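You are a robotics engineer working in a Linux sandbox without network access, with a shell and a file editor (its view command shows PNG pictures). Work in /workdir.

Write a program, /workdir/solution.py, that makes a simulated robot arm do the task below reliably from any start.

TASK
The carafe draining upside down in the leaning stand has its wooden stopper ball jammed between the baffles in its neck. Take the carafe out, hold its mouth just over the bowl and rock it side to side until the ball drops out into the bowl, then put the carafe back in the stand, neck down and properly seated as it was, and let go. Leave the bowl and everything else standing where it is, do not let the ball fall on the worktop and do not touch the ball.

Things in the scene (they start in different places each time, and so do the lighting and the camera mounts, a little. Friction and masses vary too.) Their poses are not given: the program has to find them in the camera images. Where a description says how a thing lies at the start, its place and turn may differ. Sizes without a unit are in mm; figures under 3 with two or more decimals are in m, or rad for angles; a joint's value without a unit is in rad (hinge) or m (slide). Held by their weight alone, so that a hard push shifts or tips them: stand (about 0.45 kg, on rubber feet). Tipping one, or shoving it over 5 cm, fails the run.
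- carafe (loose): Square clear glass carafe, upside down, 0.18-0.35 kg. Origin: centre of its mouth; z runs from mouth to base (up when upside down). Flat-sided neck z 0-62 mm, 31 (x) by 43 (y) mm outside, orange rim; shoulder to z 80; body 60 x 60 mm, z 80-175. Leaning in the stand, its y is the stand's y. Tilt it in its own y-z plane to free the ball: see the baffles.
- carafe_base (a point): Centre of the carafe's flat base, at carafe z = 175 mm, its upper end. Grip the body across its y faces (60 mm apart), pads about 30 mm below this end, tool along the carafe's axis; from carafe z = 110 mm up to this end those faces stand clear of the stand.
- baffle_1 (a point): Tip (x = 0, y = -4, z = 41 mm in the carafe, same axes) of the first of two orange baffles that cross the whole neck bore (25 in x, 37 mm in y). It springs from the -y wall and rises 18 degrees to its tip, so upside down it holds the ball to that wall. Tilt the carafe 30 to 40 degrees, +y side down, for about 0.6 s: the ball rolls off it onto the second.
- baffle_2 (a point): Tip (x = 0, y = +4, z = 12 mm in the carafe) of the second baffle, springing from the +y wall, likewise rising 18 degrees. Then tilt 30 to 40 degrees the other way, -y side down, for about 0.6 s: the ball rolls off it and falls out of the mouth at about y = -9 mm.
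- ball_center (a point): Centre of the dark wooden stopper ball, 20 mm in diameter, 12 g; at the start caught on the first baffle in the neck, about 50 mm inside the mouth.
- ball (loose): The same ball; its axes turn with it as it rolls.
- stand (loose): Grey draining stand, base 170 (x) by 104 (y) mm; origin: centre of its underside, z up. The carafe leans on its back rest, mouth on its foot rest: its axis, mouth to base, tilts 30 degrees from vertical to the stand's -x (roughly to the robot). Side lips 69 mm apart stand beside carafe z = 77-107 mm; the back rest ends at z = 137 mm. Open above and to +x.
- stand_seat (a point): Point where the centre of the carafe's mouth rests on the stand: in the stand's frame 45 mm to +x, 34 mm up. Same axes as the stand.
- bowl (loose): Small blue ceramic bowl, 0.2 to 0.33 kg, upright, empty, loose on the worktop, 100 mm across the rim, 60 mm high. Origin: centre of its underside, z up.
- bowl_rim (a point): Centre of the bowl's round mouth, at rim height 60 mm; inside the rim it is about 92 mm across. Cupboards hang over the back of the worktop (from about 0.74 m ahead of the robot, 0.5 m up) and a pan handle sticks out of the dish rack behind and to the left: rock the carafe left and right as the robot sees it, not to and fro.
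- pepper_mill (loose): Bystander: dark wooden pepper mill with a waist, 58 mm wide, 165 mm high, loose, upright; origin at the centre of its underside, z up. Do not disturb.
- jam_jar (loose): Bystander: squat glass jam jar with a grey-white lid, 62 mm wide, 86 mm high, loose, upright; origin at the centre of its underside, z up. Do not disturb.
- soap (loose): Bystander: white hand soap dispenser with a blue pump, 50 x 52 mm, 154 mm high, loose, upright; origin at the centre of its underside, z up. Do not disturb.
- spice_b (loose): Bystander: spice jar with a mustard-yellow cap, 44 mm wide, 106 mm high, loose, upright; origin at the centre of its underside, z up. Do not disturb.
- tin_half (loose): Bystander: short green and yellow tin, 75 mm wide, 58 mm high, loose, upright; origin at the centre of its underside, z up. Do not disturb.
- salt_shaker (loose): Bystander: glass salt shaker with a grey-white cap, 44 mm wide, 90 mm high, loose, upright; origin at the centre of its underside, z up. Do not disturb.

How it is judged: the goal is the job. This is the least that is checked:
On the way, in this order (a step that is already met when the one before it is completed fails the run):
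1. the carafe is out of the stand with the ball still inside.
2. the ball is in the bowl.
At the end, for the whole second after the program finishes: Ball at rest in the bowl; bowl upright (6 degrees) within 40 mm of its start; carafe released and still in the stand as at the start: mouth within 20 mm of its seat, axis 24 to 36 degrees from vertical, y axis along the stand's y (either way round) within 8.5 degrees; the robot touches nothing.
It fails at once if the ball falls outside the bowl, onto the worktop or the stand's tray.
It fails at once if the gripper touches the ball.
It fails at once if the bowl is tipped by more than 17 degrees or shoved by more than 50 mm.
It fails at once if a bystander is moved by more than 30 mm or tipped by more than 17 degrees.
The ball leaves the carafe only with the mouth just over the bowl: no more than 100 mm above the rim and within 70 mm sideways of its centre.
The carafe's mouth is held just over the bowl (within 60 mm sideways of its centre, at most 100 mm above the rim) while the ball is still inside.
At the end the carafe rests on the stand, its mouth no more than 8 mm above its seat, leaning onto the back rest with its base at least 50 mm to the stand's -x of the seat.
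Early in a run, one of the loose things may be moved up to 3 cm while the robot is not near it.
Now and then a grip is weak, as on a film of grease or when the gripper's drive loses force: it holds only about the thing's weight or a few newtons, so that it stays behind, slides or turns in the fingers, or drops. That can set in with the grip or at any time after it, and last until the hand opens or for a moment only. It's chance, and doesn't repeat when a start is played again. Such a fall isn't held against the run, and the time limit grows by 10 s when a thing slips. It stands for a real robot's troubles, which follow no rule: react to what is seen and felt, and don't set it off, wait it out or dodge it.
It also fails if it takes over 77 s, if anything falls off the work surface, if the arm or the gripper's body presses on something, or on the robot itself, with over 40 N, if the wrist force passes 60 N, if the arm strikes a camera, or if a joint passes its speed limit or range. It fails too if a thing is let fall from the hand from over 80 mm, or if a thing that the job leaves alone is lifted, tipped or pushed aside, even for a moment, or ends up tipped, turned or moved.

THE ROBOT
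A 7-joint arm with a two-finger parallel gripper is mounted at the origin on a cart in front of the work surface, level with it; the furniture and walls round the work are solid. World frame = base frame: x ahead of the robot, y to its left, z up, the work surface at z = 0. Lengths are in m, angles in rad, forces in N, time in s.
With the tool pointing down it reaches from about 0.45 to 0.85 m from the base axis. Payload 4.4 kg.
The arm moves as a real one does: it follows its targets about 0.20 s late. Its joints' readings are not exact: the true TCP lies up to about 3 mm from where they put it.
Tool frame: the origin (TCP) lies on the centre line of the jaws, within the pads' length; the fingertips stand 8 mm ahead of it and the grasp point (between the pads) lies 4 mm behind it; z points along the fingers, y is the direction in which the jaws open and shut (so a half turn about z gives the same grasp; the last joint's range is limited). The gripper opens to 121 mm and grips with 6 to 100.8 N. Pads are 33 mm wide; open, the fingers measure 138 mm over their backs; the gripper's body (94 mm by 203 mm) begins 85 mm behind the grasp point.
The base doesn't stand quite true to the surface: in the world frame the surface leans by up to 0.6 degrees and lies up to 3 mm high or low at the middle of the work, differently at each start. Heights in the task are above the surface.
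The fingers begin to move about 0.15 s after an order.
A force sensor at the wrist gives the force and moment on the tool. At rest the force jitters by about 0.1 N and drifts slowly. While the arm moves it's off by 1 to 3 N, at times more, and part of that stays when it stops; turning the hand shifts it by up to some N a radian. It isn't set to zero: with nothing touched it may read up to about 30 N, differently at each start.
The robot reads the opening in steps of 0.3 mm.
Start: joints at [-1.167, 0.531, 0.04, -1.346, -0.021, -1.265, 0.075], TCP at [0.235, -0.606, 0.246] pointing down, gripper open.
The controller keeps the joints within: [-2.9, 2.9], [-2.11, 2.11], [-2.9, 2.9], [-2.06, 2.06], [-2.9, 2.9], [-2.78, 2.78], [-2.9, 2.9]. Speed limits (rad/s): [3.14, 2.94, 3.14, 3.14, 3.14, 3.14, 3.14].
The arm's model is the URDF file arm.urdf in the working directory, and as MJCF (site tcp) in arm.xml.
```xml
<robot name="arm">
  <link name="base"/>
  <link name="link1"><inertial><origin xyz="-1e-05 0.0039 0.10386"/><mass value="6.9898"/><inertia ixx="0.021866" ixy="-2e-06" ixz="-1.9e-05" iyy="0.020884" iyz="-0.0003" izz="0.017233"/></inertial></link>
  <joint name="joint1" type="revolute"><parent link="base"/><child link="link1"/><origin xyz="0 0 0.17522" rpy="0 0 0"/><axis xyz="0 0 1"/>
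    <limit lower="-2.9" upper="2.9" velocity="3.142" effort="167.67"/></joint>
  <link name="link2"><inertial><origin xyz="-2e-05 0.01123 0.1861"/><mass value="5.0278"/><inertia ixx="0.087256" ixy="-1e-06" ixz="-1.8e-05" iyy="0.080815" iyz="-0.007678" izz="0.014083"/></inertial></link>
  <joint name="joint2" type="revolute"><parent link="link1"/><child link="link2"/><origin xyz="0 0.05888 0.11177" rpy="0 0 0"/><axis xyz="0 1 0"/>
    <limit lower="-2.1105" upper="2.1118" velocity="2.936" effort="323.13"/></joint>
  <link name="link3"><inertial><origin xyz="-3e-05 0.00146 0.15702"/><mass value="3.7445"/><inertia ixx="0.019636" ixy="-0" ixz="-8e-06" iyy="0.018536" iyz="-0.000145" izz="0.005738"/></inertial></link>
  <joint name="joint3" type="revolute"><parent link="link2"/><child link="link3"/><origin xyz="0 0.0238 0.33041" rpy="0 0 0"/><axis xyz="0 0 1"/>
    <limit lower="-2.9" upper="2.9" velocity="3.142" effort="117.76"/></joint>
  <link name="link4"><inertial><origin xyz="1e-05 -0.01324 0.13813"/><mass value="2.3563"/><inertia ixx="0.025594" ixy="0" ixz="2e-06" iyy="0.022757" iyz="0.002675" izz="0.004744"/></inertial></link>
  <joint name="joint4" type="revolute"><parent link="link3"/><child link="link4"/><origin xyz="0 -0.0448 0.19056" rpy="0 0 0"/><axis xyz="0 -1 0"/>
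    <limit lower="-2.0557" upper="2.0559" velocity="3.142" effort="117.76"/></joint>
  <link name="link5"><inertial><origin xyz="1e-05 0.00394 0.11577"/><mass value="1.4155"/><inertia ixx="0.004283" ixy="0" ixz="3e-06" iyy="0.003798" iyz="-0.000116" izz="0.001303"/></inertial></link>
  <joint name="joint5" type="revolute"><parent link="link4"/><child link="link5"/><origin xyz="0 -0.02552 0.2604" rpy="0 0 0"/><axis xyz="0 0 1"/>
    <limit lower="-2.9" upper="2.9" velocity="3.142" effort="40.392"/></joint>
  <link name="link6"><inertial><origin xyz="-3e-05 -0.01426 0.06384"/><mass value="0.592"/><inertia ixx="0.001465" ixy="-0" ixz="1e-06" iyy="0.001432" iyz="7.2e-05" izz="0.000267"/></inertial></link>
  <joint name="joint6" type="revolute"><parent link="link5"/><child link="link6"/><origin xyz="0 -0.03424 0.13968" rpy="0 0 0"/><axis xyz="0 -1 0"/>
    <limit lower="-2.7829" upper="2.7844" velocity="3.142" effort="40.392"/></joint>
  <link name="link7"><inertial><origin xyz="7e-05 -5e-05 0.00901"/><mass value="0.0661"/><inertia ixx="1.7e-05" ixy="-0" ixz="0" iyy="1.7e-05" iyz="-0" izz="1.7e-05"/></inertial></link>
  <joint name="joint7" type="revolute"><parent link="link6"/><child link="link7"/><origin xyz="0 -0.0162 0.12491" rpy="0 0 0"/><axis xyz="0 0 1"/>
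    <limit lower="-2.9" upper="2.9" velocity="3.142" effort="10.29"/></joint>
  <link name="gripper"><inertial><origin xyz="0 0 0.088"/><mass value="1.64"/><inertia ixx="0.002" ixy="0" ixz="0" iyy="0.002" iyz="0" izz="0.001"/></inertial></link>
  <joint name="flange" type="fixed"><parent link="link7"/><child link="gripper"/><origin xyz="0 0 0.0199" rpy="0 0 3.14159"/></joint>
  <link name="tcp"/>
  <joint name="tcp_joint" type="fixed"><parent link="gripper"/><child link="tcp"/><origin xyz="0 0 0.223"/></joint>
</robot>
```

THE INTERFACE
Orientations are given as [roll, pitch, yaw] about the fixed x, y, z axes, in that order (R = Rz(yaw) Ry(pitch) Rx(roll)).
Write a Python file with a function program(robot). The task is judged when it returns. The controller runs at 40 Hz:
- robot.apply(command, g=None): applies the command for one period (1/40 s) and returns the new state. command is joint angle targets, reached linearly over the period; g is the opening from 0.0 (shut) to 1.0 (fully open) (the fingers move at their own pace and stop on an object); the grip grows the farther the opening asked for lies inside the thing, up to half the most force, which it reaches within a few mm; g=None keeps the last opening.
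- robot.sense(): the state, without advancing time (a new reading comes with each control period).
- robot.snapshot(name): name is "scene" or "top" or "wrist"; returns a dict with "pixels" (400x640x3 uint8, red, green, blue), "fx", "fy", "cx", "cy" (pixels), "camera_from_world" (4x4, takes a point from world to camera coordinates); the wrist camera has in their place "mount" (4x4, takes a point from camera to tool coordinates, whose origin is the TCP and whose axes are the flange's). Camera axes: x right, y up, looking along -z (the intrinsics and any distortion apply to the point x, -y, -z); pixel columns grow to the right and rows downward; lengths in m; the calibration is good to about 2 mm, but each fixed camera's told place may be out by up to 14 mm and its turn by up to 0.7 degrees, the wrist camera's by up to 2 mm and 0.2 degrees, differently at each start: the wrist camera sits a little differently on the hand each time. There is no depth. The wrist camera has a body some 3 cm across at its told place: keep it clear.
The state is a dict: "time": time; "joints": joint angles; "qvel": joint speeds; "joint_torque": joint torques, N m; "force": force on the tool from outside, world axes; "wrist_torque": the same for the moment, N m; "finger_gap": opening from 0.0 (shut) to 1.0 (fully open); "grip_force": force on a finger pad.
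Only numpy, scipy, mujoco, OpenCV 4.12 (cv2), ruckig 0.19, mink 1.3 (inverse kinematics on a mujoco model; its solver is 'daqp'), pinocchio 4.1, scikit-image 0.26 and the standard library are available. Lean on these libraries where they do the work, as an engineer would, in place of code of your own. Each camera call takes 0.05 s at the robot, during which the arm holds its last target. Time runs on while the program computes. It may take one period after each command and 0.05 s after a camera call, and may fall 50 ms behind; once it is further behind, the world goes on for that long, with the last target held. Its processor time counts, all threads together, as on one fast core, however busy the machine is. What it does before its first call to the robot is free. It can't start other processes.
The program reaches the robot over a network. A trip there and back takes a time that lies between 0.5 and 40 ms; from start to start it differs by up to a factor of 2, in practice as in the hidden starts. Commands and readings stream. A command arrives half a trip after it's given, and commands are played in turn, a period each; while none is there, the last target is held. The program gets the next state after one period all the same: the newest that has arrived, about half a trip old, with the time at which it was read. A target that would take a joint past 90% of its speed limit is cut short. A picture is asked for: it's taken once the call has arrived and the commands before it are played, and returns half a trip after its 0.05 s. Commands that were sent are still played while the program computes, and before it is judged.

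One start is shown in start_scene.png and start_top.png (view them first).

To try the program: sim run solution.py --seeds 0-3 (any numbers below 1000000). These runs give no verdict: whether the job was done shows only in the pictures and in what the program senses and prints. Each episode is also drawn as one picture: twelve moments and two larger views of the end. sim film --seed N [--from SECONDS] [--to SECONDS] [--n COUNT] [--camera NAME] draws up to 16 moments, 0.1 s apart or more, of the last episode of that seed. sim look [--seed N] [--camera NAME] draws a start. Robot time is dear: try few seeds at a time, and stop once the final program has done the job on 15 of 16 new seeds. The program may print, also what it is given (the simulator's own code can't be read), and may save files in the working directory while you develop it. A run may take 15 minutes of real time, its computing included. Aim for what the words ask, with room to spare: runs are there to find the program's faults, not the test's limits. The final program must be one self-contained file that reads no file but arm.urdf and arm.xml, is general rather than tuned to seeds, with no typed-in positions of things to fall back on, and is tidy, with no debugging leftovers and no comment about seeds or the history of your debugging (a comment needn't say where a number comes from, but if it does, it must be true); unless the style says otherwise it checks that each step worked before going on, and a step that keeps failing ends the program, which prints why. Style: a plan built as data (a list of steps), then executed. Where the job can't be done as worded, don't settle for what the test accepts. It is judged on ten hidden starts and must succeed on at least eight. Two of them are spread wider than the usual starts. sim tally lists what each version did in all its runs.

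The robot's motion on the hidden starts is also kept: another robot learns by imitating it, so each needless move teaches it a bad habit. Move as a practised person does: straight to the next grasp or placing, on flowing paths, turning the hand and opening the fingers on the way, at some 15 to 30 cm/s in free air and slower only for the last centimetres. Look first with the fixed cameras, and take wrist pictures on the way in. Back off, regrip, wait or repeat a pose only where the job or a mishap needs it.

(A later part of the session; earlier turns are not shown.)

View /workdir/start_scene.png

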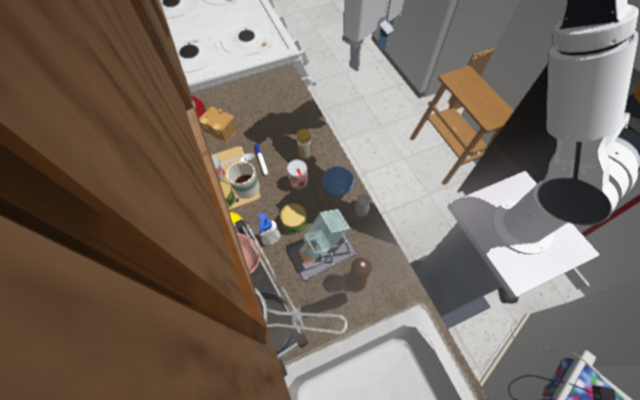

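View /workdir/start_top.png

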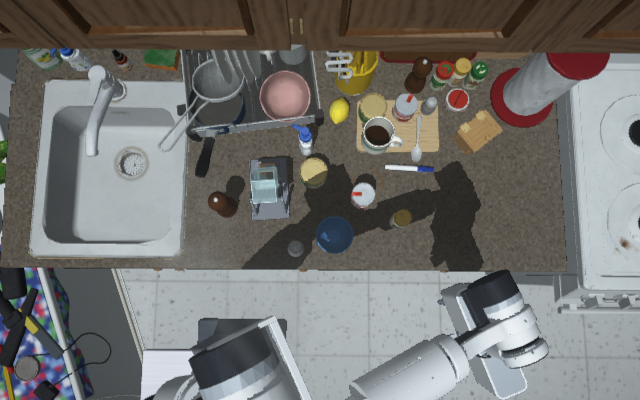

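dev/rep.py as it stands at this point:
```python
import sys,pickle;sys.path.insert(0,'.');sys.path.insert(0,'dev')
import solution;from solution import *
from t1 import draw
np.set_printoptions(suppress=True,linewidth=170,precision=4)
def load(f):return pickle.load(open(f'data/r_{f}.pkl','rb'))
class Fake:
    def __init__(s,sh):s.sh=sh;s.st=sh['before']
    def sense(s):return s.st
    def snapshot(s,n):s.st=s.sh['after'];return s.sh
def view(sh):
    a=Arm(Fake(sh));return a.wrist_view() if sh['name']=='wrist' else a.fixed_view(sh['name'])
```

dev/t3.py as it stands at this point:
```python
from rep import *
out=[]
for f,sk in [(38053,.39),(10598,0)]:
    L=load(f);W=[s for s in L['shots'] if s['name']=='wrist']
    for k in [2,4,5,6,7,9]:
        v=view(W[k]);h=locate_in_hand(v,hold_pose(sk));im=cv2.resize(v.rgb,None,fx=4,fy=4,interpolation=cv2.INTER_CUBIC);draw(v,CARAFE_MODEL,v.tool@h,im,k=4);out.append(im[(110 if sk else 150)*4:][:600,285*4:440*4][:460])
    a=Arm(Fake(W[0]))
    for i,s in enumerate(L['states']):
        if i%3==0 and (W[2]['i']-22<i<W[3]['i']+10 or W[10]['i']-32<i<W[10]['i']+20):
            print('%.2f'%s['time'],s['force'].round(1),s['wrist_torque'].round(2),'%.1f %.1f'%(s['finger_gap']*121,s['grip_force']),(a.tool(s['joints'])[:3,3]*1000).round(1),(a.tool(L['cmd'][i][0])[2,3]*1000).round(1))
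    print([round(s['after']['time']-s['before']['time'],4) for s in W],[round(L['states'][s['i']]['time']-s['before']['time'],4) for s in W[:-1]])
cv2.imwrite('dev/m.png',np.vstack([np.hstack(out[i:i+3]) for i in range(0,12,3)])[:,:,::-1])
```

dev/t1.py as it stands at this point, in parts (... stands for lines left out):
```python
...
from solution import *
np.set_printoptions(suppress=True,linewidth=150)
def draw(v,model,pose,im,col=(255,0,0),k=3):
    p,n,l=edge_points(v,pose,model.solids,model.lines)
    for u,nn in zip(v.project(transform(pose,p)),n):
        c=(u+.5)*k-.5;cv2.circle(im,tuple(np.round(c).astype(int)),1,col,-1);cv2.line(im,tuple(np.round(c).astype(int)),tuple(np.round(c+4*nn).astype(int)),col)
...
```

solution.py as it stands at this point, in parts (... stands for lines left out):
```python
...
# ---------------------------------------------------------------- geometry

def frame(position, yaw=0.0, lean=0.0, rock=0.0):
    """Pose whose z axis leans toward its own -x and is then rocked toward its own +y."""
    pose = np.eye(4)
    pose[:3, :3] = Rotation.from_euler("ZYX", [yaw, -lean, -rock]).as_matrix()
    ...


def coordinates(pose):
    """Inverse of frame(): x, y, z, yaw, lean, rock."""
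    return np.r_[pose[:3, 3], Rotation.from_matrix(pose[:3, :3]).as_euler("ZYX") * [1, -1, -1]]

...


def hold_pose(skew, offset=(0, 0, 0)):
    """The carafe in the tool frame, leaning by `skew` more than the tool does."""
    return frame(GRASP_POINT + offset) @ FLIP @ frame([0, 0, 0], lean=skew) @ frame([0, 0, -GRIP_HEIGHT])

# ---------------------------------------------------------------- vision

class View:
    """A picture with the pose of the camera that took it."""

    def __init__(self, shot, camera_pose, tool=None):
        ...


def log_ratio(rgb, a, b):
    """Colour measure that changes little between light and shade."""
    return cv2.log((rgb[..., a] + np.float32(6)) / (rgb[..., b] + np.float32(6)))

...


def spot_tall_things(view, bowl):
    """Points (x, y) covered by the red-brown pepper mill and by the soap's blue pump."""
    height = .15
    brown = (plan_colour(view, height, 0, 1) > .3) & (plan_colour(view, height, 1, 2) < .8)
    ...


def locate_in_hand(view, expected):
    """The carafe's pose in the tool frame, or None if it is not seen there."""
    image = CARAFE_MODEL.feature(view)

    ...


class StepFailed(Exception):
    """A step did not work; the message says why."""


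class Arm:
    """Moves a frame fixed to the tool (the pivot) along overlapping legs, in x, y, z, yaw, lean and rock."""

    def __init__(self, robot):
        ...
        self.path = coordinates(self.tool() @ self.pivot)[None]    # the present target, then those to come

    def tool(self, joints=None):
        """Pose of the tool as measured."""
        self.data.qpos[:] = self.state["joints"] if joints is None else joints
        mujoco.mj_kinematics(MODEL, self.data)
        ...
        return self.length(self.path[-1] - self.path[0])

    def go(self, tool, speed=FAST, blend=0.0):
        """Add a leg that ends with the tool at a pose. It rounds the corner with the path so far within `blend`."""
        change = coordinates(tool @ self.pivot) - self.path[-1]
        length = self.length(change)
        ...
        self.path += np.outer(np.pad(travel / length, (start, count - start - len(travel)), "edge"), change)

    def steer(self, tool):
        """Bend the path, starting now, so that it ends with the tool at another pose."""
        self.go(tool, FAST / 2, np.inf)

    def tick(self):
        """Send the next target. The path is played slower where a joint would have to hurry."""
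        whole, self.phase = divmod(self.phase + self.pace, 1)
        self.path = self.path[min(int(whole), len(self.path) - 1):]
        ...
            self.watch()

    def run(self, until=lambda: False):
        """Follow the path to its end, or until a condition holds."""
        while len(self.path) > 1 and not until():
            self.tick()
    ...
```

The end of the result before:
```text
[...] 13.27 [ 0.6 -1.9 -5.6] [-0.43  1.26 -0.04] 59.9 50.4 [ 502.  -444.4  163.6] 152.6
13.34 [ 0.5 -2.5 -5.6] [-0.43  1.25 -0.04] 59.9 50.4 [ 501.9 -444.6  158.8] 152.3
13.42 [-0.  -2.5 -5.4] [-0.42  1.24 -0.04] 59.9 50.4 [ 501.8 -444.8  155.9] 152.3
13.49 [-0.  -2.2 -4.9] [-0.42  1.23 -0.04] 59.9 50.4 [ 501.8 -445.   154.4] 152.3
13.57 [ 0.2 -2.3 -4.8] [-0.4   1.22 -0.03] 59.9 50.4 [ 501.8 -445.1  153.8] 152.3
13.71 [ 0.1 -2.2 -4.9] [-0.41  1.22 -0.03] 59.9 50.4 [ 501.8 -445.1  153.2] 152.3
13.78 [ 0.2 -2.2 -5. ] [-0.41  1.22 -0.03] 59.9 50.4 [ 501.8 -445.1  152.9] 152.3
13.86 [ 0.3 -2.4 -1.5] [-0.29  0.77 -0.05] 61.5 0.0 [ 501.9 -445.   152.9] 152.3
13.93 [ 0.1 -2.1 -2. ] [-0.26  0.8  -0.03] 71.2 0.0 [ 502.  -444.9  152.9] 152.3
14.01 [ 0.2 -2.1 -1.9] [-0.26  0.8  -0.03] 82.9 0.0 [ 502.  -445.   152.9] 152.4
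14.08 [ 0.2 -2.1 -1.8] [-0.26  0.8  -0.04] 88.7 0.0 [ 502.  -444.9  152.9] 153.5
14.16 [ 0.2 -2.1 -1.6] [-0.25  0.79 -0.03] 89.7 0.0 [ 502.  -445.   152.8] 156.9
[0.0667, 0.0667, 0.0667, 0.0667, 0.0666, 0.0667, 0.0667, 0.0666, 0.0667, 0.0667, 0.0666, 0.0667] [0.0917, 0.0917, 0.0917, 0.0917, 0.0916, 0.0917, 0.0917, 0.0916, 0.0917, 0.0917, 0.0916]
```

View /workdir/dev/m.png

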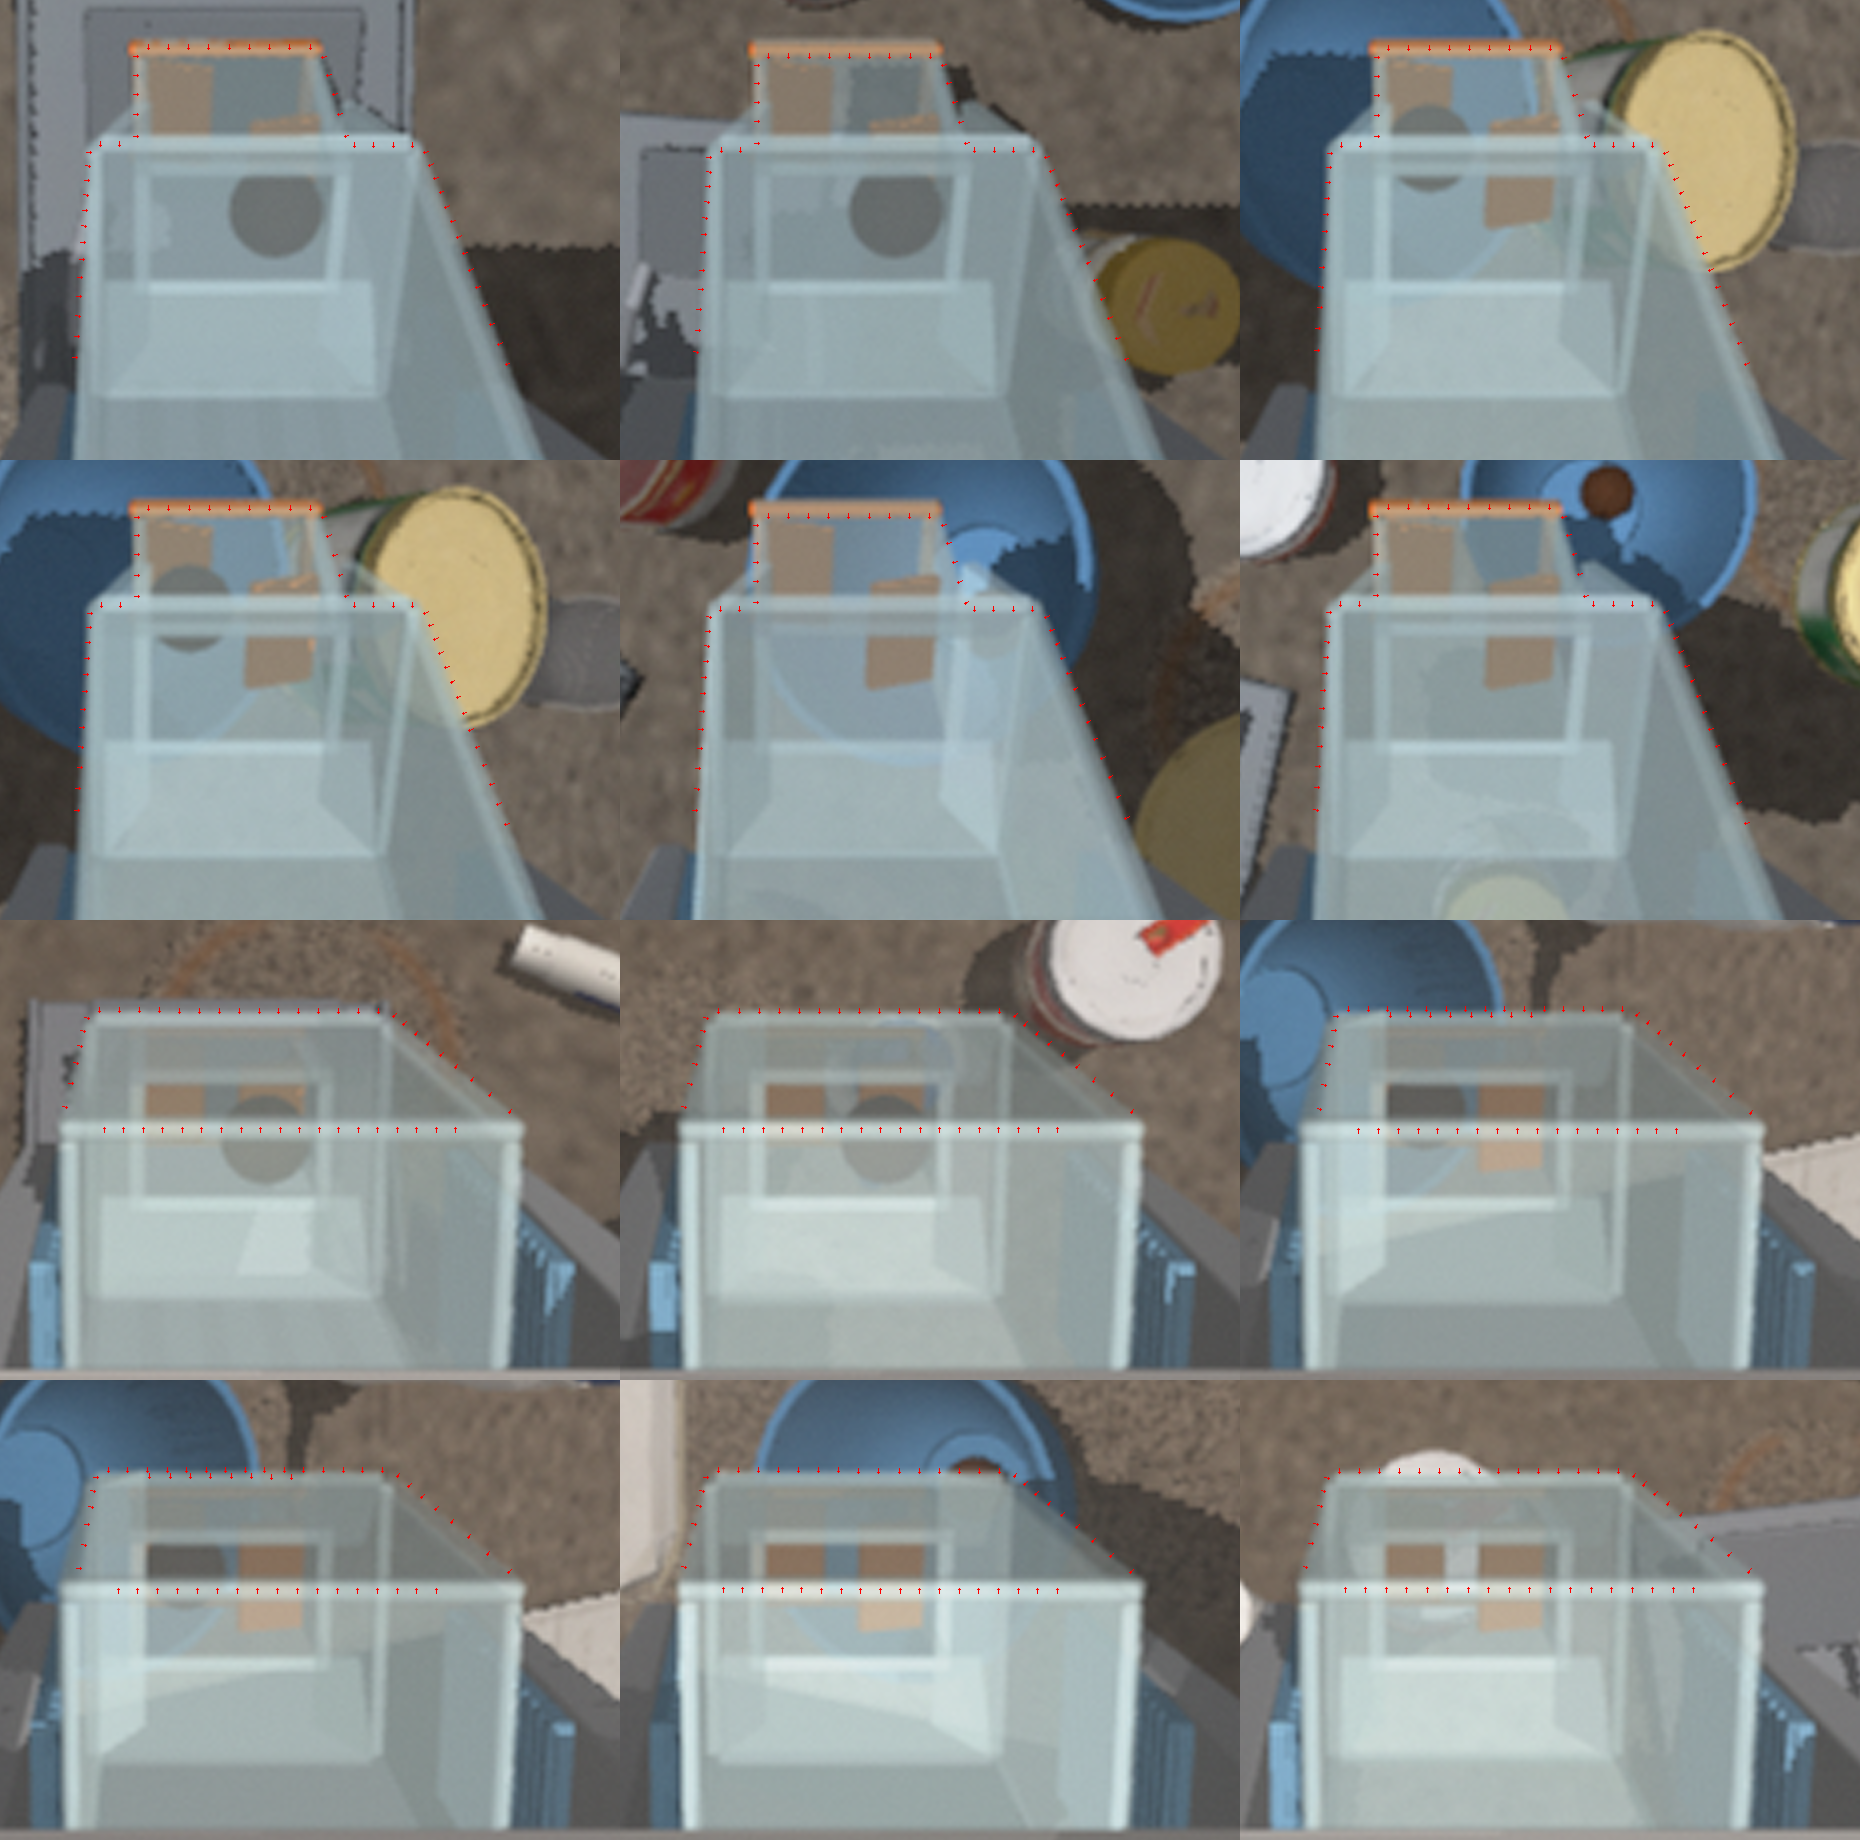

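```bash
cd /workdir; cp solution.py dev/v1.py; cat > solution.py <<'E'
"""Rock the stopper ball out of the carafe into the bowl, then put the carafe back in its stand.

The overhead camera finds things roughly. Wrist pictures taken on the way fix them exactly, and show how the
carafe sits in the hand and where the ball is. The plan is the list PLAN at the end of the file.
"""
import itertools
from collections import Counter
from dataclasses import dataclass
from typing import Callable

import cv2
import mink
import mujoco
import numpy as np
import ruckig
from scipy.spatial.transform import Rotation

cv2.setNumThreads(1)


class StepFailed(Exception):
    """A step did not work; the message says why."""


class Dropped(StepFailed):
    """The carafe has left the hand."""


class Hopeless(StepFailed):
    """Trying again cannot help."""


# ---------------------------------------------------------------- geometry

inv, norm = np.linalg.inv, np.linalg.norm
UP = np.array([0.0, 0.0, 1.0])
FLIP = np.diag([1.0, -1.0, -1.0, 1.0])


def frame(position, yaw=0.0, lean=0.0, rock=0.0):
    """Pose whose z axis leans toward its own -x and is then rocked toward its own +y."""
    pose = np.eye(4)
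    pose[:3, :3] = Rotation.from_euler("ZYX", [yaw, -lean, -rock]).as_matrix()
    pose[:3, 3] = position
    return pose


def coordinates(pose):
    """Inverse of frame(): x, y, z, yaw, lean, rock."""
    return np.r_[pose[:3, 3], Rotation.from_matrix(pose[:3, :3]).as_euler("ZYX") * [1, -1, -1]]


def shifted(pose, offset):
    return frame(offset) @ pose


def transform(pose, points):
    return np.asarray(points) @ pose[:3, :3].T + pose[:3, 3]


def close(a, b, distance, degrees):
    turn = Rotation.from_matrix(a[:3, :3].T @ b[:3, :3]).magnitude()
    return norm(a[:3, 3] - b[:3, 3]) < distance and turn < np.radians(degrees)


def grid(*axes):
    return np.array(list(itertools.product(*axes)))


def box(half_x, half_y, heights):
    return grid([-half_x, half_x], [-half_y, half_y], heights)


def ring(radius, z):
    angles = np.radians(np.arange(0, 360, 15))
    return np.c_[radius * np.cos(angles), radius * np.sin(angles), np.full(len(angles), z)]


# Shapes, each in its own frame.
BODY = box(.03, .03, [.08, .175])
NECK = box(.0155, .0215, [0, .031, .062])
BRIGHT_EDGES = np.array([[(.0285, -.026, .173), (.0285, .026, .173)],      # glass seen edge on
                         [(-.014, -.016, .062), (-.014, .016, .062)]])
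BAFFLES = [grid(np.linspace(-.011, .011, 12), np.linspace(-.016, -.006, 6), [.039]),
           grid(np.linspace(-.011, .011, 12), np.linspace(.006, .016, 6), [.010])]
BALL_ON_BAFFLE = np.array([[-.002, -.0085, .050], [-.002, .0085, .021]])
TRAY = box(.085, .052, [.001, .008]) - [.005, 0, 0]     # as pictured relative to the seated carafe
RIM_HEIGHT = .06
BOWL = np.vstack([ring(.05, RIM_HEIGHT), ring(.043, .035), ring(.03, .012)])
SEAT = frame([.045, 0, .034], lean=np.radians(30))
GRIP_CENTRE = np.array([0, 0, .145])                    # in the carafe
GRASP_POINT = np.array([0, 0, -.004])                   # in the tool


def hold_pose(skew, offset=(0, 0, 0)):
    """The carafe in the tool frame, leaning by `skew` more than the tool does."""
    return frame(GRASP_POINT + offset) @ FLIP @ frame([0, 0, 0], lean=skew) @ frame(-GRIP_CENTRE)


# ---------------------------------------------------------------- pictures

class View:
    """A picture with the pose of the camera that took it."""

    def __init__(self, shot, camera, tool=None):
        self.rgb, self.camera, self.tool = shot["pixels"], camera, tool
        intrinsics = np.array([[shot["fx"], 0, shot["cx"]], [0, shot["fy"], shot["cy"]], [0, 0, 1]])
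        self.matrix = intrinsics @ inv(camera @ FLIP)[:3]
        self.clear = np.zeros(self.rgb.shape[:2], np.uint8)      # the pixels that may be used
        self.clear[3:-3, 3:-3] = 1

    def project(self, points):
        h = points @ self.matrix[:, :3].T + self.matrix[:, 3]
        return h[..., :2] / h[..., 2:]

    def region(self, solid, border=1):
        """Mask of the pixels that a convex solid covers."""
        hull = cv2.convexHull(self.project(solid).round().astype(np.int32))
        mask = cv2.fillConvexPoly(np.zeros_like(self.clear), hull, 1)
        return cv2.polylines(mask, [hull], True, 1, border) > 0

    def hide(self, solid):
        self.clear[self.region(solid, 5)] = 0


def log_ratio(rgb, a, b):
    """Colour measure that changes little between light and shade."""
    return np.log((rgb[..., a] + np.float32(6)) / (rgb[..., b] + np.float32(6)))


def glassiness(rgb):
    """High on the glass, which is brighter and greener than its surroundings."""
    return cv2.transform(rgb.astype(np.float32), np.array([[-1.0, 2.0, 0.0]])) / 35


def sample(image, pixels):
    flat = pixels.astype(np.float32).reshape(len(pixels), -1, 2)
    return cv2.remap(image, flat, None, cv2.INTER_LINEAR).reshape(pixels.shape[:-1])


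# ---------------------------------------------------------------- rough places, from overhead

# The overhead picture is searched as a map of the worktop within the arm's reach.
MAP_ORIGIN, MAP_CELL, MAP_SHAPE = np.array([.30, -.70]), .004, (130, 225)


def colour_map(view, height, a, b):
    """Map of log_ratio() at a height, relative to the worktop's own colour."""
    to_world = np.array([[0, MAP_CELL, MAP_ORIGIN[0]], [MAP_CELL, 0, MAP_ORIGIN[1]], [0, 0, height], [0, 0, 1]])
    colour = log_ratio(cv2.warpPerspective(view.rgb, view.matrix @ to_world, MAP_SHAPE[::-1],
                                           flags=cv2.INTER_LINEAR | cv2.WARP_INVERSE_MAP), a, b)
    return colour - np.median(colour[35:100, 40:180])


def best_patch(image, distance):
    """Score and place of the best match in a map to a shape, given by the signed distance from its outline."""
    inside, border = distance < 0, (distance >= 0) & (distance < .014)
    kernel = (inside / inside.sum() - border / border.sum()).astype(np.float32)
    _, score, _, (column, row) = cv2.minMaxLoc(cv2.filter2D(image, -1, kernel, borderType=cv2.BORDER_REPLICATE))
    return score, np.r_[MAP_ORIGIN + MAP_CELL * np.array([row, column]), 0]


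def spot_stand(view):
    blue = colour_map(view, .01, 2, 0)
    grey = np.clip(blue / .15, 0, 1) * np.clip((.8 - blue) / .2, 0, 1)
    x, y = np.mgrid[-28:29, -28:29] * MAP_CELL
    matches = []
    for yaw in np.radians(np.arange(-55, 56, 5)):
        c, s = np.cos(yaw), np.sin(yaw)
        matches.append((*best_patch(grey, np.maximum(abs(c * x + s * y) - .085, abs(c * y - s * x) - .052)), yaw))
    score, place, yaw = max(matches, key=lambda match: match[0])
    return frame(place, yaw) if score > .35 else None


def spot_bowl(view):
    blue = np.clip((colour_map(view, RIM_HEIGHT, 2, 0) - .4) / .25, 0, 1)
    score, place = best_patch(blue, np.hypot(*np.mgrid[-17:18, -17:18] * MAP_CELL) - .05)
    return place if score > .7 else None


def spot_tall_things(view, bowl):
    """Points (x, y) covered by the red-brown pepper mill and by the soap's blue pump."""
    height = .15
    brown = (colour_map(view, height, 0, 1) > .25) & (colour_map(view, height, 1, 2) < .8)
    mask = (brown | (colour_map(view, height, 2, 0) > .7)).astype(np.uint8)
    points = MAP_ORIGIN + MAP_CELL * np.argwhere(cv2.erode(mask, np.ones((2, 2), np.uint8)))
    if len(points) == 0:
        return points
    in_bowl = view.region(BOWL + bowl, 5).astype(np.uint8)
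    return points[sample(in_bowl, view.project(np.c_[points, np.full(len(points), height)])) == 0]


# ---------------------------------------------------------------- exact poses, from the wrist

@dataclass
class Model:
    """What to look for: a convex solid that is high in a feature picture, and bright lines on it."""
    feature: Callable
    solid: np.ndarray
    lines: tuple = ()


CARAFE_MODEL = Model(glassiness, BODY, BRIGHT_EDGES)
TRAY_MODEL = Model(lambda rgb: np.minimum(log_ratio(rgb, 2, 0), .3) / .15, TRAY)
BOWL_MODEL = Model(lambda rgb: np.maximum(log_ratio(rgb, 2, 0), .2) / .3, BOWL)


@dataclass
class Fit:
    values: np.ndarray
    support: float = 0.0      # share of the visible model that lies on an edge in the picture
    error: float = np.inf     # of x and y, for a pixel of noise


def edge_points(view, pose, model, spacing=5):
    """Visible points on the model's outline and lines, their outward normals in the picture, and which are on lines."""
    corners = view.project(transform(pose, model.solid)).astype(np.float32)
    hull = model.solid[cv2.convexHull(corners, returnPoints=False)[:, 0]]
    edges = np.array([*zip(hull, np.roll(hull, -1, 0)), *model.lines])
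    du, dv = np.diff(view.project(transform(pose, edges)), axis=1)[:, 0].T
    length = np.maximum(np.hypot(du, dv), 1e-6)
    counts = np.clip(np.round(length / spacing), 1, 40).astype(int)
    edge = np.repeat(np.arange(len(edges)), counts)
    along = np.concatenate([(np.arange(count) + .5) / count for count in counts])
    points = edges[edge, 0] + along[:, None] * (edges[edge, 1] - edges[edge, 0])
    visible = sample(view.clear, view.project(transform(pose, points))) > 0
    edge = edge[visible]
    return points[visible], np.c_[dv / length, -du / length][edge], edge >= len(hull)


def search(view, image, model, poses, offsets):
    """Index of the pose, and the offset to it, that best put the model on the picture."""
    image = cv2.GaussianBlur(image, (0, 0), 1.5)
    best = (-np.inf, 0, offsets[0])
    for index, pose in enumerate(poses):
        points, normals, is_line = edge_points(view, pose, model, spacing=9)
        if len(points) < 8:
            continue
        pixels = view.project(transform(pose, points) + offsets[:, None])
        inner, outer = sample(image, pixels - 3 * normals), sample(image, pixels + 3 * normals)
        contrast = np.where(is_line, 4 * sample(image, pixels) - 2 * (inner + outer), inner - outer)
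        scores = (np.clip(contrast, -.3, 1.5) * sample(view.clear, pixels)).sum(1) / (len(points) + 10)
        if scores.max() > best[0]:
            best = (scores.max(), index, offsets[scores.argmax()])
    return best[1:]


def refine(view, image, model, pose_of, start, spread):
    """Fit the parameters of pose_of() to the edges in the picture, with a prior of the given spread."""
    values, prior = np.array(start, float), np.array(spread) ** -2
    for reach in (6, 3.5, 2):
        pose = pose_of(values)
        points, normals, is_line = edge_points(view, pose, model)
        if len(points) < 20:
            return Fit(values)
        pixels = view.project(transform(pose, points))
        steps = np.arange(-reach - 3, reach + 3.1, .25)
        profile = sample(image, pixels[:, None] + steps[:, None] * normals[:, None])
        response = np.where(is_line[:, None], 2 * profile[:, 12:-12] - profile[:, :-24] - profile[:, 24:],
                            profile[:, 8:-16] - profile[:, 16:-8])
        response = cv2.GaussianBlur(response, (7, 1), 0)
        error, strength = steps[12:-12][response.argmax(1)], np.clip(response.max(1), 0, 1)
        jacobian = np.stack([((view.project(transform(pose_of(values + d), points)) - pixels) * normals).sum(1)
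                             for d in 1e-4 * np.eye(len(values))], 1) / 1e-4
        change = np.zeros(len(values))
        for scale in reach * np.array([1, .5, .35, .35]):
            weight = strength / (1 + ((error - jacobian @ change) / scale) ** 2) ** 2
            information = jacobian.T * weight @ jacobian + np.diag(prior)
            change = np.linalg.solve(information, jacobian.T * weight @ error + prior * (start - values))
        values += change
    support = np.mean((abs(error - jacobian @ change) < 1.2) & (strength > .25))
    return Fit(values, support, np.sqrt(np.diag(inv(information))[:2].max()))


def locate(view, model, guess, reach, turns=(0,), leans=(0,), height_spread=.003, tilt_spread=.002):
    """Pose of a thing within `reach` of a guess, or None. Turns and leans to try are in degrees."""
    image = model.feature(view.rgb)
    starts = [coordinates(guess) + np.radians([0, 0, 0, turn, lean, 0]) for turn, lean in grid(turns, leans)]
    steps = np.arange(-reach, reach + .001, .004)

    def pose_of(v):
        return frame(v[:3], *v[3:])

    index, offset = search(view, image, model, [pose_of(start) for start in starts], grid(steps, steps, [0]))
    fit = refine(view, image, model, pose_of, starts[index] + np.r_[offset, 0, 0, 0],
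                 [.02, .02, height_spread, .1, tilt_spread, tilt_spread])
    print("locate", len(model.solid), len(model.lines), np.round(fit.values, 4), round(fit.support, 2), round(fit.error, 4))  # DEV
    return pose_of(fit.values) if fit.support > .6 and fit.error < max(.002, height_spread / 2) else None


def locate_in_hand(view, expected):
    """The carafe's pose in the tool frame, or None if it is not seen there."""
    image = glassiness(view.rgb)

    def pose_of(v):
        return view.tool @ hold_pose(v[3], v[:3])

    def fit_from(values):
        return refine(view, image, CARAFE_MODEL, pose_of, values, [.01, .002, .01, .2])

    start = np.r_[transform(expected, GRIP_CENTRE) - GRASP_POINT, coordinates(FLIP @ expected)[4]]
    fit = fit_from(start)
    if fit.support < .8:
        starts = [start + [0, 0, 0, turn] for turn in np.radians(np.arange(-42, 22, 3))]
        offsets = grid(np.arange(-.024, .025, .003), [0], np.arange(-.012, .043, .006)) @ view.tool[:3, :3].T
        index, offset = search(view, image, CARAFE_MODEL, [pose_of(s) for s in starts], offsets)
        fit = max(fit, fit_from(starts[index] + np.r_[offset @ view.tool[:3, :3], 0]), key=lambda f: f.support)
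    print("in hand", np.round(fit.values, 4), round(fit.support, 2))  # DEV
    return hold_pose(fit.values[3], fit.values[:3]) if fit.support > .6 else None


def baffle_with_ball(view, carafe):
    """Number of the baffle whose orange is hidden by the ball, or None if both are bare."""
    eye = transform(inv(carafe), view.camera[:3, 3])
    orange = log_ratio(view.rgb, 0, 2)
    colours = []
    for points, ball in zip(BAFFLES, BALL_ON_BAFFLE):
        rays = (points - eye) / norm(points - eye, axis=1, keepdims=True)
        behind_ball = np.argsort(norm(np.cross(rays, ball - eye), axis=1))[:14]
        colours.append(np.percentile(sample(orange, view.project(transform(carafe, points[behind_ball]))), 70))
    print("baffles", np.round(colours, 2))  # DEV
    return 1 + int(np.argmin(colours)) if min(colours) < .5 * max(colours) else None


def ball_in_bowl(view, bowl):
    """Whether the picture shows a brown spot of the ball's size with the bowl's blue all round it."""
    blue = log_ratio(view.rgb, 2, 0)
    mask = (blue > .4) & view.region(ring(.08, RIM_HEIGHT) + bowl)
    contours, family = cv2.findContours(mask.astype(np.uint8), cv2.RETR_CCOMP, cv2.CHAIN_APPROX_NONE)
    ball_area = cv2.contourArea(view.project(ring(.01, .015) + bowl).astype(np.float32))
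    for k, contour in enumerate(contours):
        if family[0, k, 3] >= 0 and .3 < cv2.contourArea(contour) / ball_area < 3:
            column, row = contour[:, 0].mean(0).round().astype(int)
            if blue[row, column] < -.1:
                return True
    return False


# ---------------------------------------------------------------- the arm

MODEL = mujoco.MjModel.from_xml_path("arm.xml")
DT = 1 / 40
FULL_GAP = .121
FAST, SLOW = .28, .06                     # m/s
TURN_RADIUS = .27                         # a turn counts as a path this long per radian
JOINT_SPEED = 1.8                         # rad/s
BUMP = 12.0                               # N of sudden force that stops a move
CAMERA_TIME = .05
BODY_ROW = 252                            # the gripper's body fills the wrist picture from this row down


class Arm:
    """Moves a frame fixed to the tool (the pivot) along overlapping legs, in x, y, z, yaw, lean and rock."""

    def __init__(self, robot):
        self.robot = robot
        self.data = mujoco.MjData(MODEL)
        self.state = robot.sense()
        self.configuration = mink.Configuration(MODEL, self.state["joints"])
        self.tool_task = mink.FrameTask("tcp", "site", position_cost=1.0, orientation_cost=.5, lm_damping=.01)
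        self.elbow_task = mink.PostureTask(MODEL, cost=[0, 0, .03, 0, 0, 0, 0], gain=.01)
        self.elbow_task.set_target(np.zeros(7))
        self.limits = [mink.ConfigurationLimit(MODEL, min_distance_from_limits=.02)]
        self.opening = FULL_GAP
        self.usual_force = self.state["force"]
        self.watch = lambda: None
        self.pivot = FLIP
        self.path = coordinates(self.tool() @ self.pivot)[None]    # the present target, then those to come
        self.phase, self.pace = 0.0, 1.0

    def tool(self, joints=None):
        """Pose of the tool as measured."""
        self.data.qpos[:] = self.state["joints"] if joints is None else joints
        mujoco.mj_kinematics(MODEL, self.data)
        pose = np.eye(4)
        pose[:3, :3], pose[:3, 3] = self.data.site_xmat[0].reshape(3, 3), self.data.site_xpos[0]
        return pose

    def tool_at(self, point):
        return frame(point[:3], *point[3:]) @ inv(self.pivot)

    def gap(self):
        return self.state["finger_gap"] * FULL_GAP

    @staticmethod
    def length(change):
        return np.maximum(norm(change[..., :3], axis=-1), TURN_RADIUS * norm(change[..., 3:], axis=-1))

    def set_pivot(self, pivot):
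        self.path = np.array([coordinates(self.tool_at(point) @ pivot) for point in self.path])
        self.pivot = pivot

    def go(self, tool, speed=FAST, blend=0.0):
        """Add a leg that ends with the tool at a pose. It rounds the corner with the path so far within `blend`."""
        change = coordinates(tool @ self.pivot) - self.path[-1]
        length = self.length(change)
        if length < 1e-5:
            return
        request, profile = ruckig.InputParameter(1), ruckig.Trajectory(1)
        request.current_position, request.target_position = [0.0], [length]
        request.max_velocity, request.max_acceleration, request.max_jerk = [speed], [3 * speed + .1], [4.0]
        ruckig.Ruckig(1).calculate(request, profile)
        travel = np.array([profile.at_time(t)[0][0] for t in np.arange(0, profile.duration, DT)] + [length])
        overlap = np.sum(self.length(self.path - self.path[-1]) < blend) + np.sum(travel < blend)
        start = max(len(self.path) - 1 - overlap, 0)
        count = max(len(self.path), start + len(travel))
        self.path = np.pad(self.path, ((0, count - len(self.path)), (0, 0)), "edge")
        self.path += np.outer(np.pad(travel / length, (start, count - start - len(travel)), "edge"), change)

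    def steer(self, tool, speed=FAST / 2):
        """Bend the path, starting now, so that it ends with the tool at another pose."""
        self.go(tool, speed, np.inf)

    def brake(self):
        """Cut the path short, slowing to a stop along it."""
        ticks = int(self.length(self.path[:2][-1] - self.path[0]) / DT ** 2) + 1
        u = np.linspace(0, 1, ticks + 1)
        self.path = np.stack([np.interp(ticks * (u - u * u / 2), np.arange(len(self.path)), column)
                              for column in self.path.T], 1)

    def tick(self):
        """Send the next target. The path is played slower where a joint would have to hurry."""
        whole, self.phase = divmod(self.phase + self.pace, 1)
        self.path = self.path[min(int(whole), len(self.path) - 1):]
        target = self.path[0] + self.phase * (self.path[:2][-1] - self.path[0])
        self.tool_task.set_target(mink.SE3.from_matrix(self.tool_at(target)))
        before = self.configuration.q
        for _ in range(2):
            velocity = mink.solve_ik(self.configuration, [self.tool_task, self.elbow_task], DT, "daqp",
                                     damping=1e-5, limits=self.limits)
            self.configuration.integrate_inplace(velocity, DT)
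        joint_speed = abs(self.configuration.q - before).max() / DT
        self.pace = np.clip(self.pace * JOINT_SPEED / max(joint_speed, .1), .2, min(self.pace + .05, 1))
        self.state = self.robot.apply(self.configuration.q, self.opening / FULL_GAP)

        push = self.state["force"] - self.usual_force
        self.usual_force = self.usual_force + .03 * push
        if norm(push) > BUMP and len(self.path) > 1:
            self.path = coordinates(self.tool() @ self.pivot)[None]
            self.usual_force = self.state["force"]
            raise StepFailed(f"ran into something ({norm(push):.0f} N)")
        self.watch()

    def run(self, until=lambda: False):
        """Follow the path to its end, or until a condition holds."""
        while len(self.path) > 1 and not until():
            self.tick()

    def run_to(self, distance):
        self.run(lambda: self.length(self.path[-1] - self.path[0]) < distance)

    def wait(self, seconds, until=lambda: False):
        """Let time pass, or less of it if a condition holds. Returns whether it does."""
        for _ in range(round(seconds / DT)):
            if until():
                break
            self.tick()
        return until()

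    def fixed_view(self, name):
        shot = self.robot.snapshot(name)
        self.state = self.robot.sense()
        return View(shot, inv(shot["camera_from_world"]))

    def wrist_view(self):
        """A wrist picture, placed by the joint readings on either side of it."""
        before = self.state
        shot = self.robot.snapshot("wrist")
        after = self.state = self.robot.sense()
        share = 1 - CAMERA_TIME / max(after["time"] - before["time"], CAMERA_TIME)
        tool = self.tool(before["joints"] + share * (after["joints"] - before["joints"]))
        view = View(shot, tool @ shot["mount"], tool)
        view.clear[BODY_ROW:] = 0
        return view

    def hide_fingers(self, view):
        for side in (-1, 1):
            finger = grid([-.017, .017], side * (self.gap() / 2 + np.array([0, .011])), [-.09, .008])
            view.hide(transform(view.tool, finger))
E
sed -i 's/p,n,l=edge_points(v,pose,model.solids,model.lines)/p,n,l=edge_points(v,pose,model)/' dev/t1.py
cat > dev/t3.py <<'E'
from rep import *
import time
for f,sk in [(38053,.39),(10598,0)]:
    L=load(f);W=[s for s in L['shots'] if s['name']=='wrist']
    top=view(L['shots'][0]);st=spot_stand(top);b=spot_bowl(top)
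    for k in [0,1,11]:
        v=view(W[k]);Arm(Fake(W[k])).hide_fingers(v);t=time.process_time();C=locate(v,CARAFE_MODEL,st@SEAT,.056,[-6,0,6]);print('  t',time.process_time()-t);baffle_with_ball(v,C)
    for k in range(2,11):
        v=view(W[k]);t=time.process_time();h=locate_in_hand(v,hold_pose(sk));print(k,baffle_with_ball(v,v.tool@h),ball_in_bowl(v,b),'t',round(time.process_time()-t,3))
        v.hide(transform(v.tool@h,np.vstack([BODY,NECK])));Arm(Fake(W[k])).hide_fingers(v)
        if k in(4,5,7,9):
            locate(v,BOWL_MODEL,frame(b),.056,height_spread=.001);locate(v,TRAY_MODEL,C@inv(SEAT),.04,[-5,0,5],height_spread=.0005)
    print('stand',coordinates(C@inv(SEAT)),[ball_in_bowl(view(s),b) for s in L['shots'][-3:]],ball_in_bowl(top,b))
    v=view(W[4])
    for d in [(0,0,-.02,0),(0,0,0,.4),(.01,0,-.03,.2),(-.01,0,-.01,.5)]:
        t=time.process_time();locate_in_hand(v,hold_pose(sk+d[3],d[:3]));print(time.process_time()-t)
E
python3 dev/t3.py
```

```bash
cd /workdir; sim film --seed 1 --from 9 --to 15 --n 16 --camera scene
```

```text
locate 8 2 [ 0.5524 -0.1607  0.0365 -0.3839  0.5247 -0.0002] 0.94 0.0008
  t 0.03866248999999966
baffles [-0.04 -0.1 ]
locate 8 2 [ 0.5523 -0.1606  0.0341 -0.3818  0.5247 -0.0002] 0.83 0.0004
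  t 0.03562934900000014
baffles [-0.04 -0.1 ]
locate 8 2 [ 0.5523 -0.1607  0.0343 -0.381   0.5247 -0.0002] 0.85 0.0004
  t 0.03842842000000024
baffles [ 0.22 -0.1 ]
in hand [ 0.0002 -0.0004 -0.0007  0.4214] 0.88
baffles [-0.04  0.07]
2 1 False t 0.019
in hand [ 0.0002 -0.0005 -0.0011  0.4184] 0.96
baffles [-0.04  0.01]
3 1 False t 0.018
in hand [ 0.0002 -0.0004 -0.0008  0.4198] 0.88
baffles [-0.04  0.04]
4 1 False t 0.019
locate 72 0 [ 0.6152 -0.3413 -0.0005 -0.0023 -0.     -0.0001] 1.0 0.0005
locate 8 0 [ 0.5115 -0.1431  0.0002 -0.3874  0.0011 -0.0002] 0.85 0.0007
in hand [ 0.0003 -0.0003 -0.0011  0.4184] 0.81
baffles [ 0.23 -0.09]
5 2 False t 0.02
locate 72 0 [ 0.6156 -0.3384  0.      0.0012  0.0001  0.    ] 0.97 0.0006
locate 8 0 [ 0.5106 -0.1417  0.0003 -0.3814  0.0012 -0.0002] 0.97 0.0006
in hand [ 0.0003 -0.0003 -0.0009  0.4194] 0.83
baffles [ 0.23 -0.09]
6 2 False t 0.019
in hand [ 0.0004 -0.0006 -0.0016  0.4126] 0.97
baffles [ 0.23 -0.04]
7 2 False t 0.019
locate 72 0 [ 0.6138 -0.3426  0.0001 -0.0047  0.0001  0.    ] 1.0 0.0005
locate 8 0 [ 0.5102 -0.1407  0.0002 -0.3918  0.001  -0.0003] 0.63 0.0006
in hand [ 0.0004 -0.0006 -0.0014  0.4121] 0.98
baffles [ 0.23 -0.04]
8 2 False t 0.019
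in hand [ 0.0003 -0.0006 -0.0011  0.4174] 0.96
baffles [0.23 0.02]
9 2 True t 0.019
locate 72 0 [ 0.6142 -0.3406 -0.0002  0.0092  0.     -0.    ] 1.0 0.0005
locate 8 0 [ 0.5109 -0.1417  0.0003 -0.3909  0.0011 -0.0002] 0.8 0.0005
in hand [ 0.0002 -0.0004 -0.001   0.4178] 0.89
baffles [0.22 0.  ]
10 2 False t 0.02
stand [ 0.5106 -0.144   0.0002 -0.3809  0.0011 -0.0002] [True, True, True] False
in hand [ 0.0002 -0.0004 -0.0007  0.4204] 0.88
0.07496413100000021
in hand [ 0.0002 -0.0004 -0.0005  0.4211] 0.88
0.07646588900000006
in hand [ 0.0002 -0.0004 -0.0005  0.4213] 0.88
0.08159302199999985
in hand [ 0.0015 -0.0004  0.002   0.3871] 0.75
0.07389012900000003
locate 8 2 [ 0.5686 -0.4194  0.0302  0.3579  0.5227 -0.0001] 0.99 0.0006
  t 0.03430694999999995
baffles [0.01 0.23]
locate 8 2 [ 0.5677 -0.4201  0.0295  0.3554  0.5228  0.0004] 0.9 0.0007
  t 0.03478052899999984
baffles [0.01 0.23]
locate 8 2 [ 0.5675 -0.4196  0.0297  0.3559  0.5233  0.    ] 0.98 0.0006
  t 0.02981239999999996
baffles [0.22 0.23]
in hand [-0.0001 -0.002   0.0001 -0.0047] 0.97
baffles [-0.03  0.31]
2 1 False t 0.019
in hand [-0.0001 -0.002   0.0001 -0.0059] 0.99
baffles [-0.03  0.3 ]
3 1 False t 0.02
in hand [-0.0001 -0.0021  0.     -0.0034] 0.97
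baffles [-0.02  0.33]
4 1 False t 0.019
locate 72 0 [ 0.4465 -0.0581 -0.0006  0.0021  0.0001  0.0001] 1.0 0.0006
locate 8 0 [ 0.5253 -0.4392 -0.0042  0.3576 -0.0003  0.0002] 0.87 0.0005
in hand [-0.0001 -0.0019 -0.0001 -0.0016] 0.9
baffles [0.14 0.05]
5 2 False t 0.019
locate 72 0 [ 0.4483 -0.0542 -0.0001 -0.0399  0.      0.    ] 0.94 0.0008
locate 8 0 [ 0.5301 -0.4449 -0.0043  0.3737 -0.0004  0.    ] 0.52 0.0013
in hand [-0.0001 -0.0019 -0.     -0.0013] 0.91
baffles [0.15 0.05]
6 2 False t 0.019
in hand [-0.     -0.0022 -0.0004 -0.0029] 0.96
baffles [0.11 0.35]
7 1 False t 0.018
locate 72 0 [ 0.446  -0.0584  0.      0.0231  0.     -0.    ] 0.92 0.0008
locate 8 0 [ 0.4853 -0.4753 -0.0043  0.2687 -0.0003  0.    ] 0.0 inf
in hand [ 0.     -0.0022 -0.0004 -0.0018] 0.94
baffles [0.12 0.35]
8 1 False t 0.019
in hand [-0.0001 -0.002  -0.     -0.0062] 0.92
baffles [0.08 0.3 ]
9 1 True t 0.019
locate 72 0 [ 0.4451 -0.0582 -0.0005  0.0099  0.0001  0.0001] 1.0 0.0006
locate 8 0 [ 0.5237 -0.4381 -0.0043  0.3597 -0.0003  0.    ] 0.95 0.0009
in hand [-0.0001 -0.002   0.0002 -0.0044] 0.97
baffles [0.1 0.3]
10 1 False t 0.018
stand [ 0.5253 -0.4353 -0.0043  0.3559 -0.0003  0.    ] [True, True, True] False
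in hand [-0.0001 -0.002   0.0002 -0.0029] 0.97
0.07605089900000017
in hand [-0.0001 -0.0021  0.     -0.0034] 0.97
0.07452685199999998
in hand [-0.0001 -0.002   0.0001 -0.0031] 0.97
0.080665969
in hand [-0.0066 -0.002  -0.0043 -0.2392] 0.86
0.072380259
```

```text
picture: /workdir/pics/part_0_1.png
```

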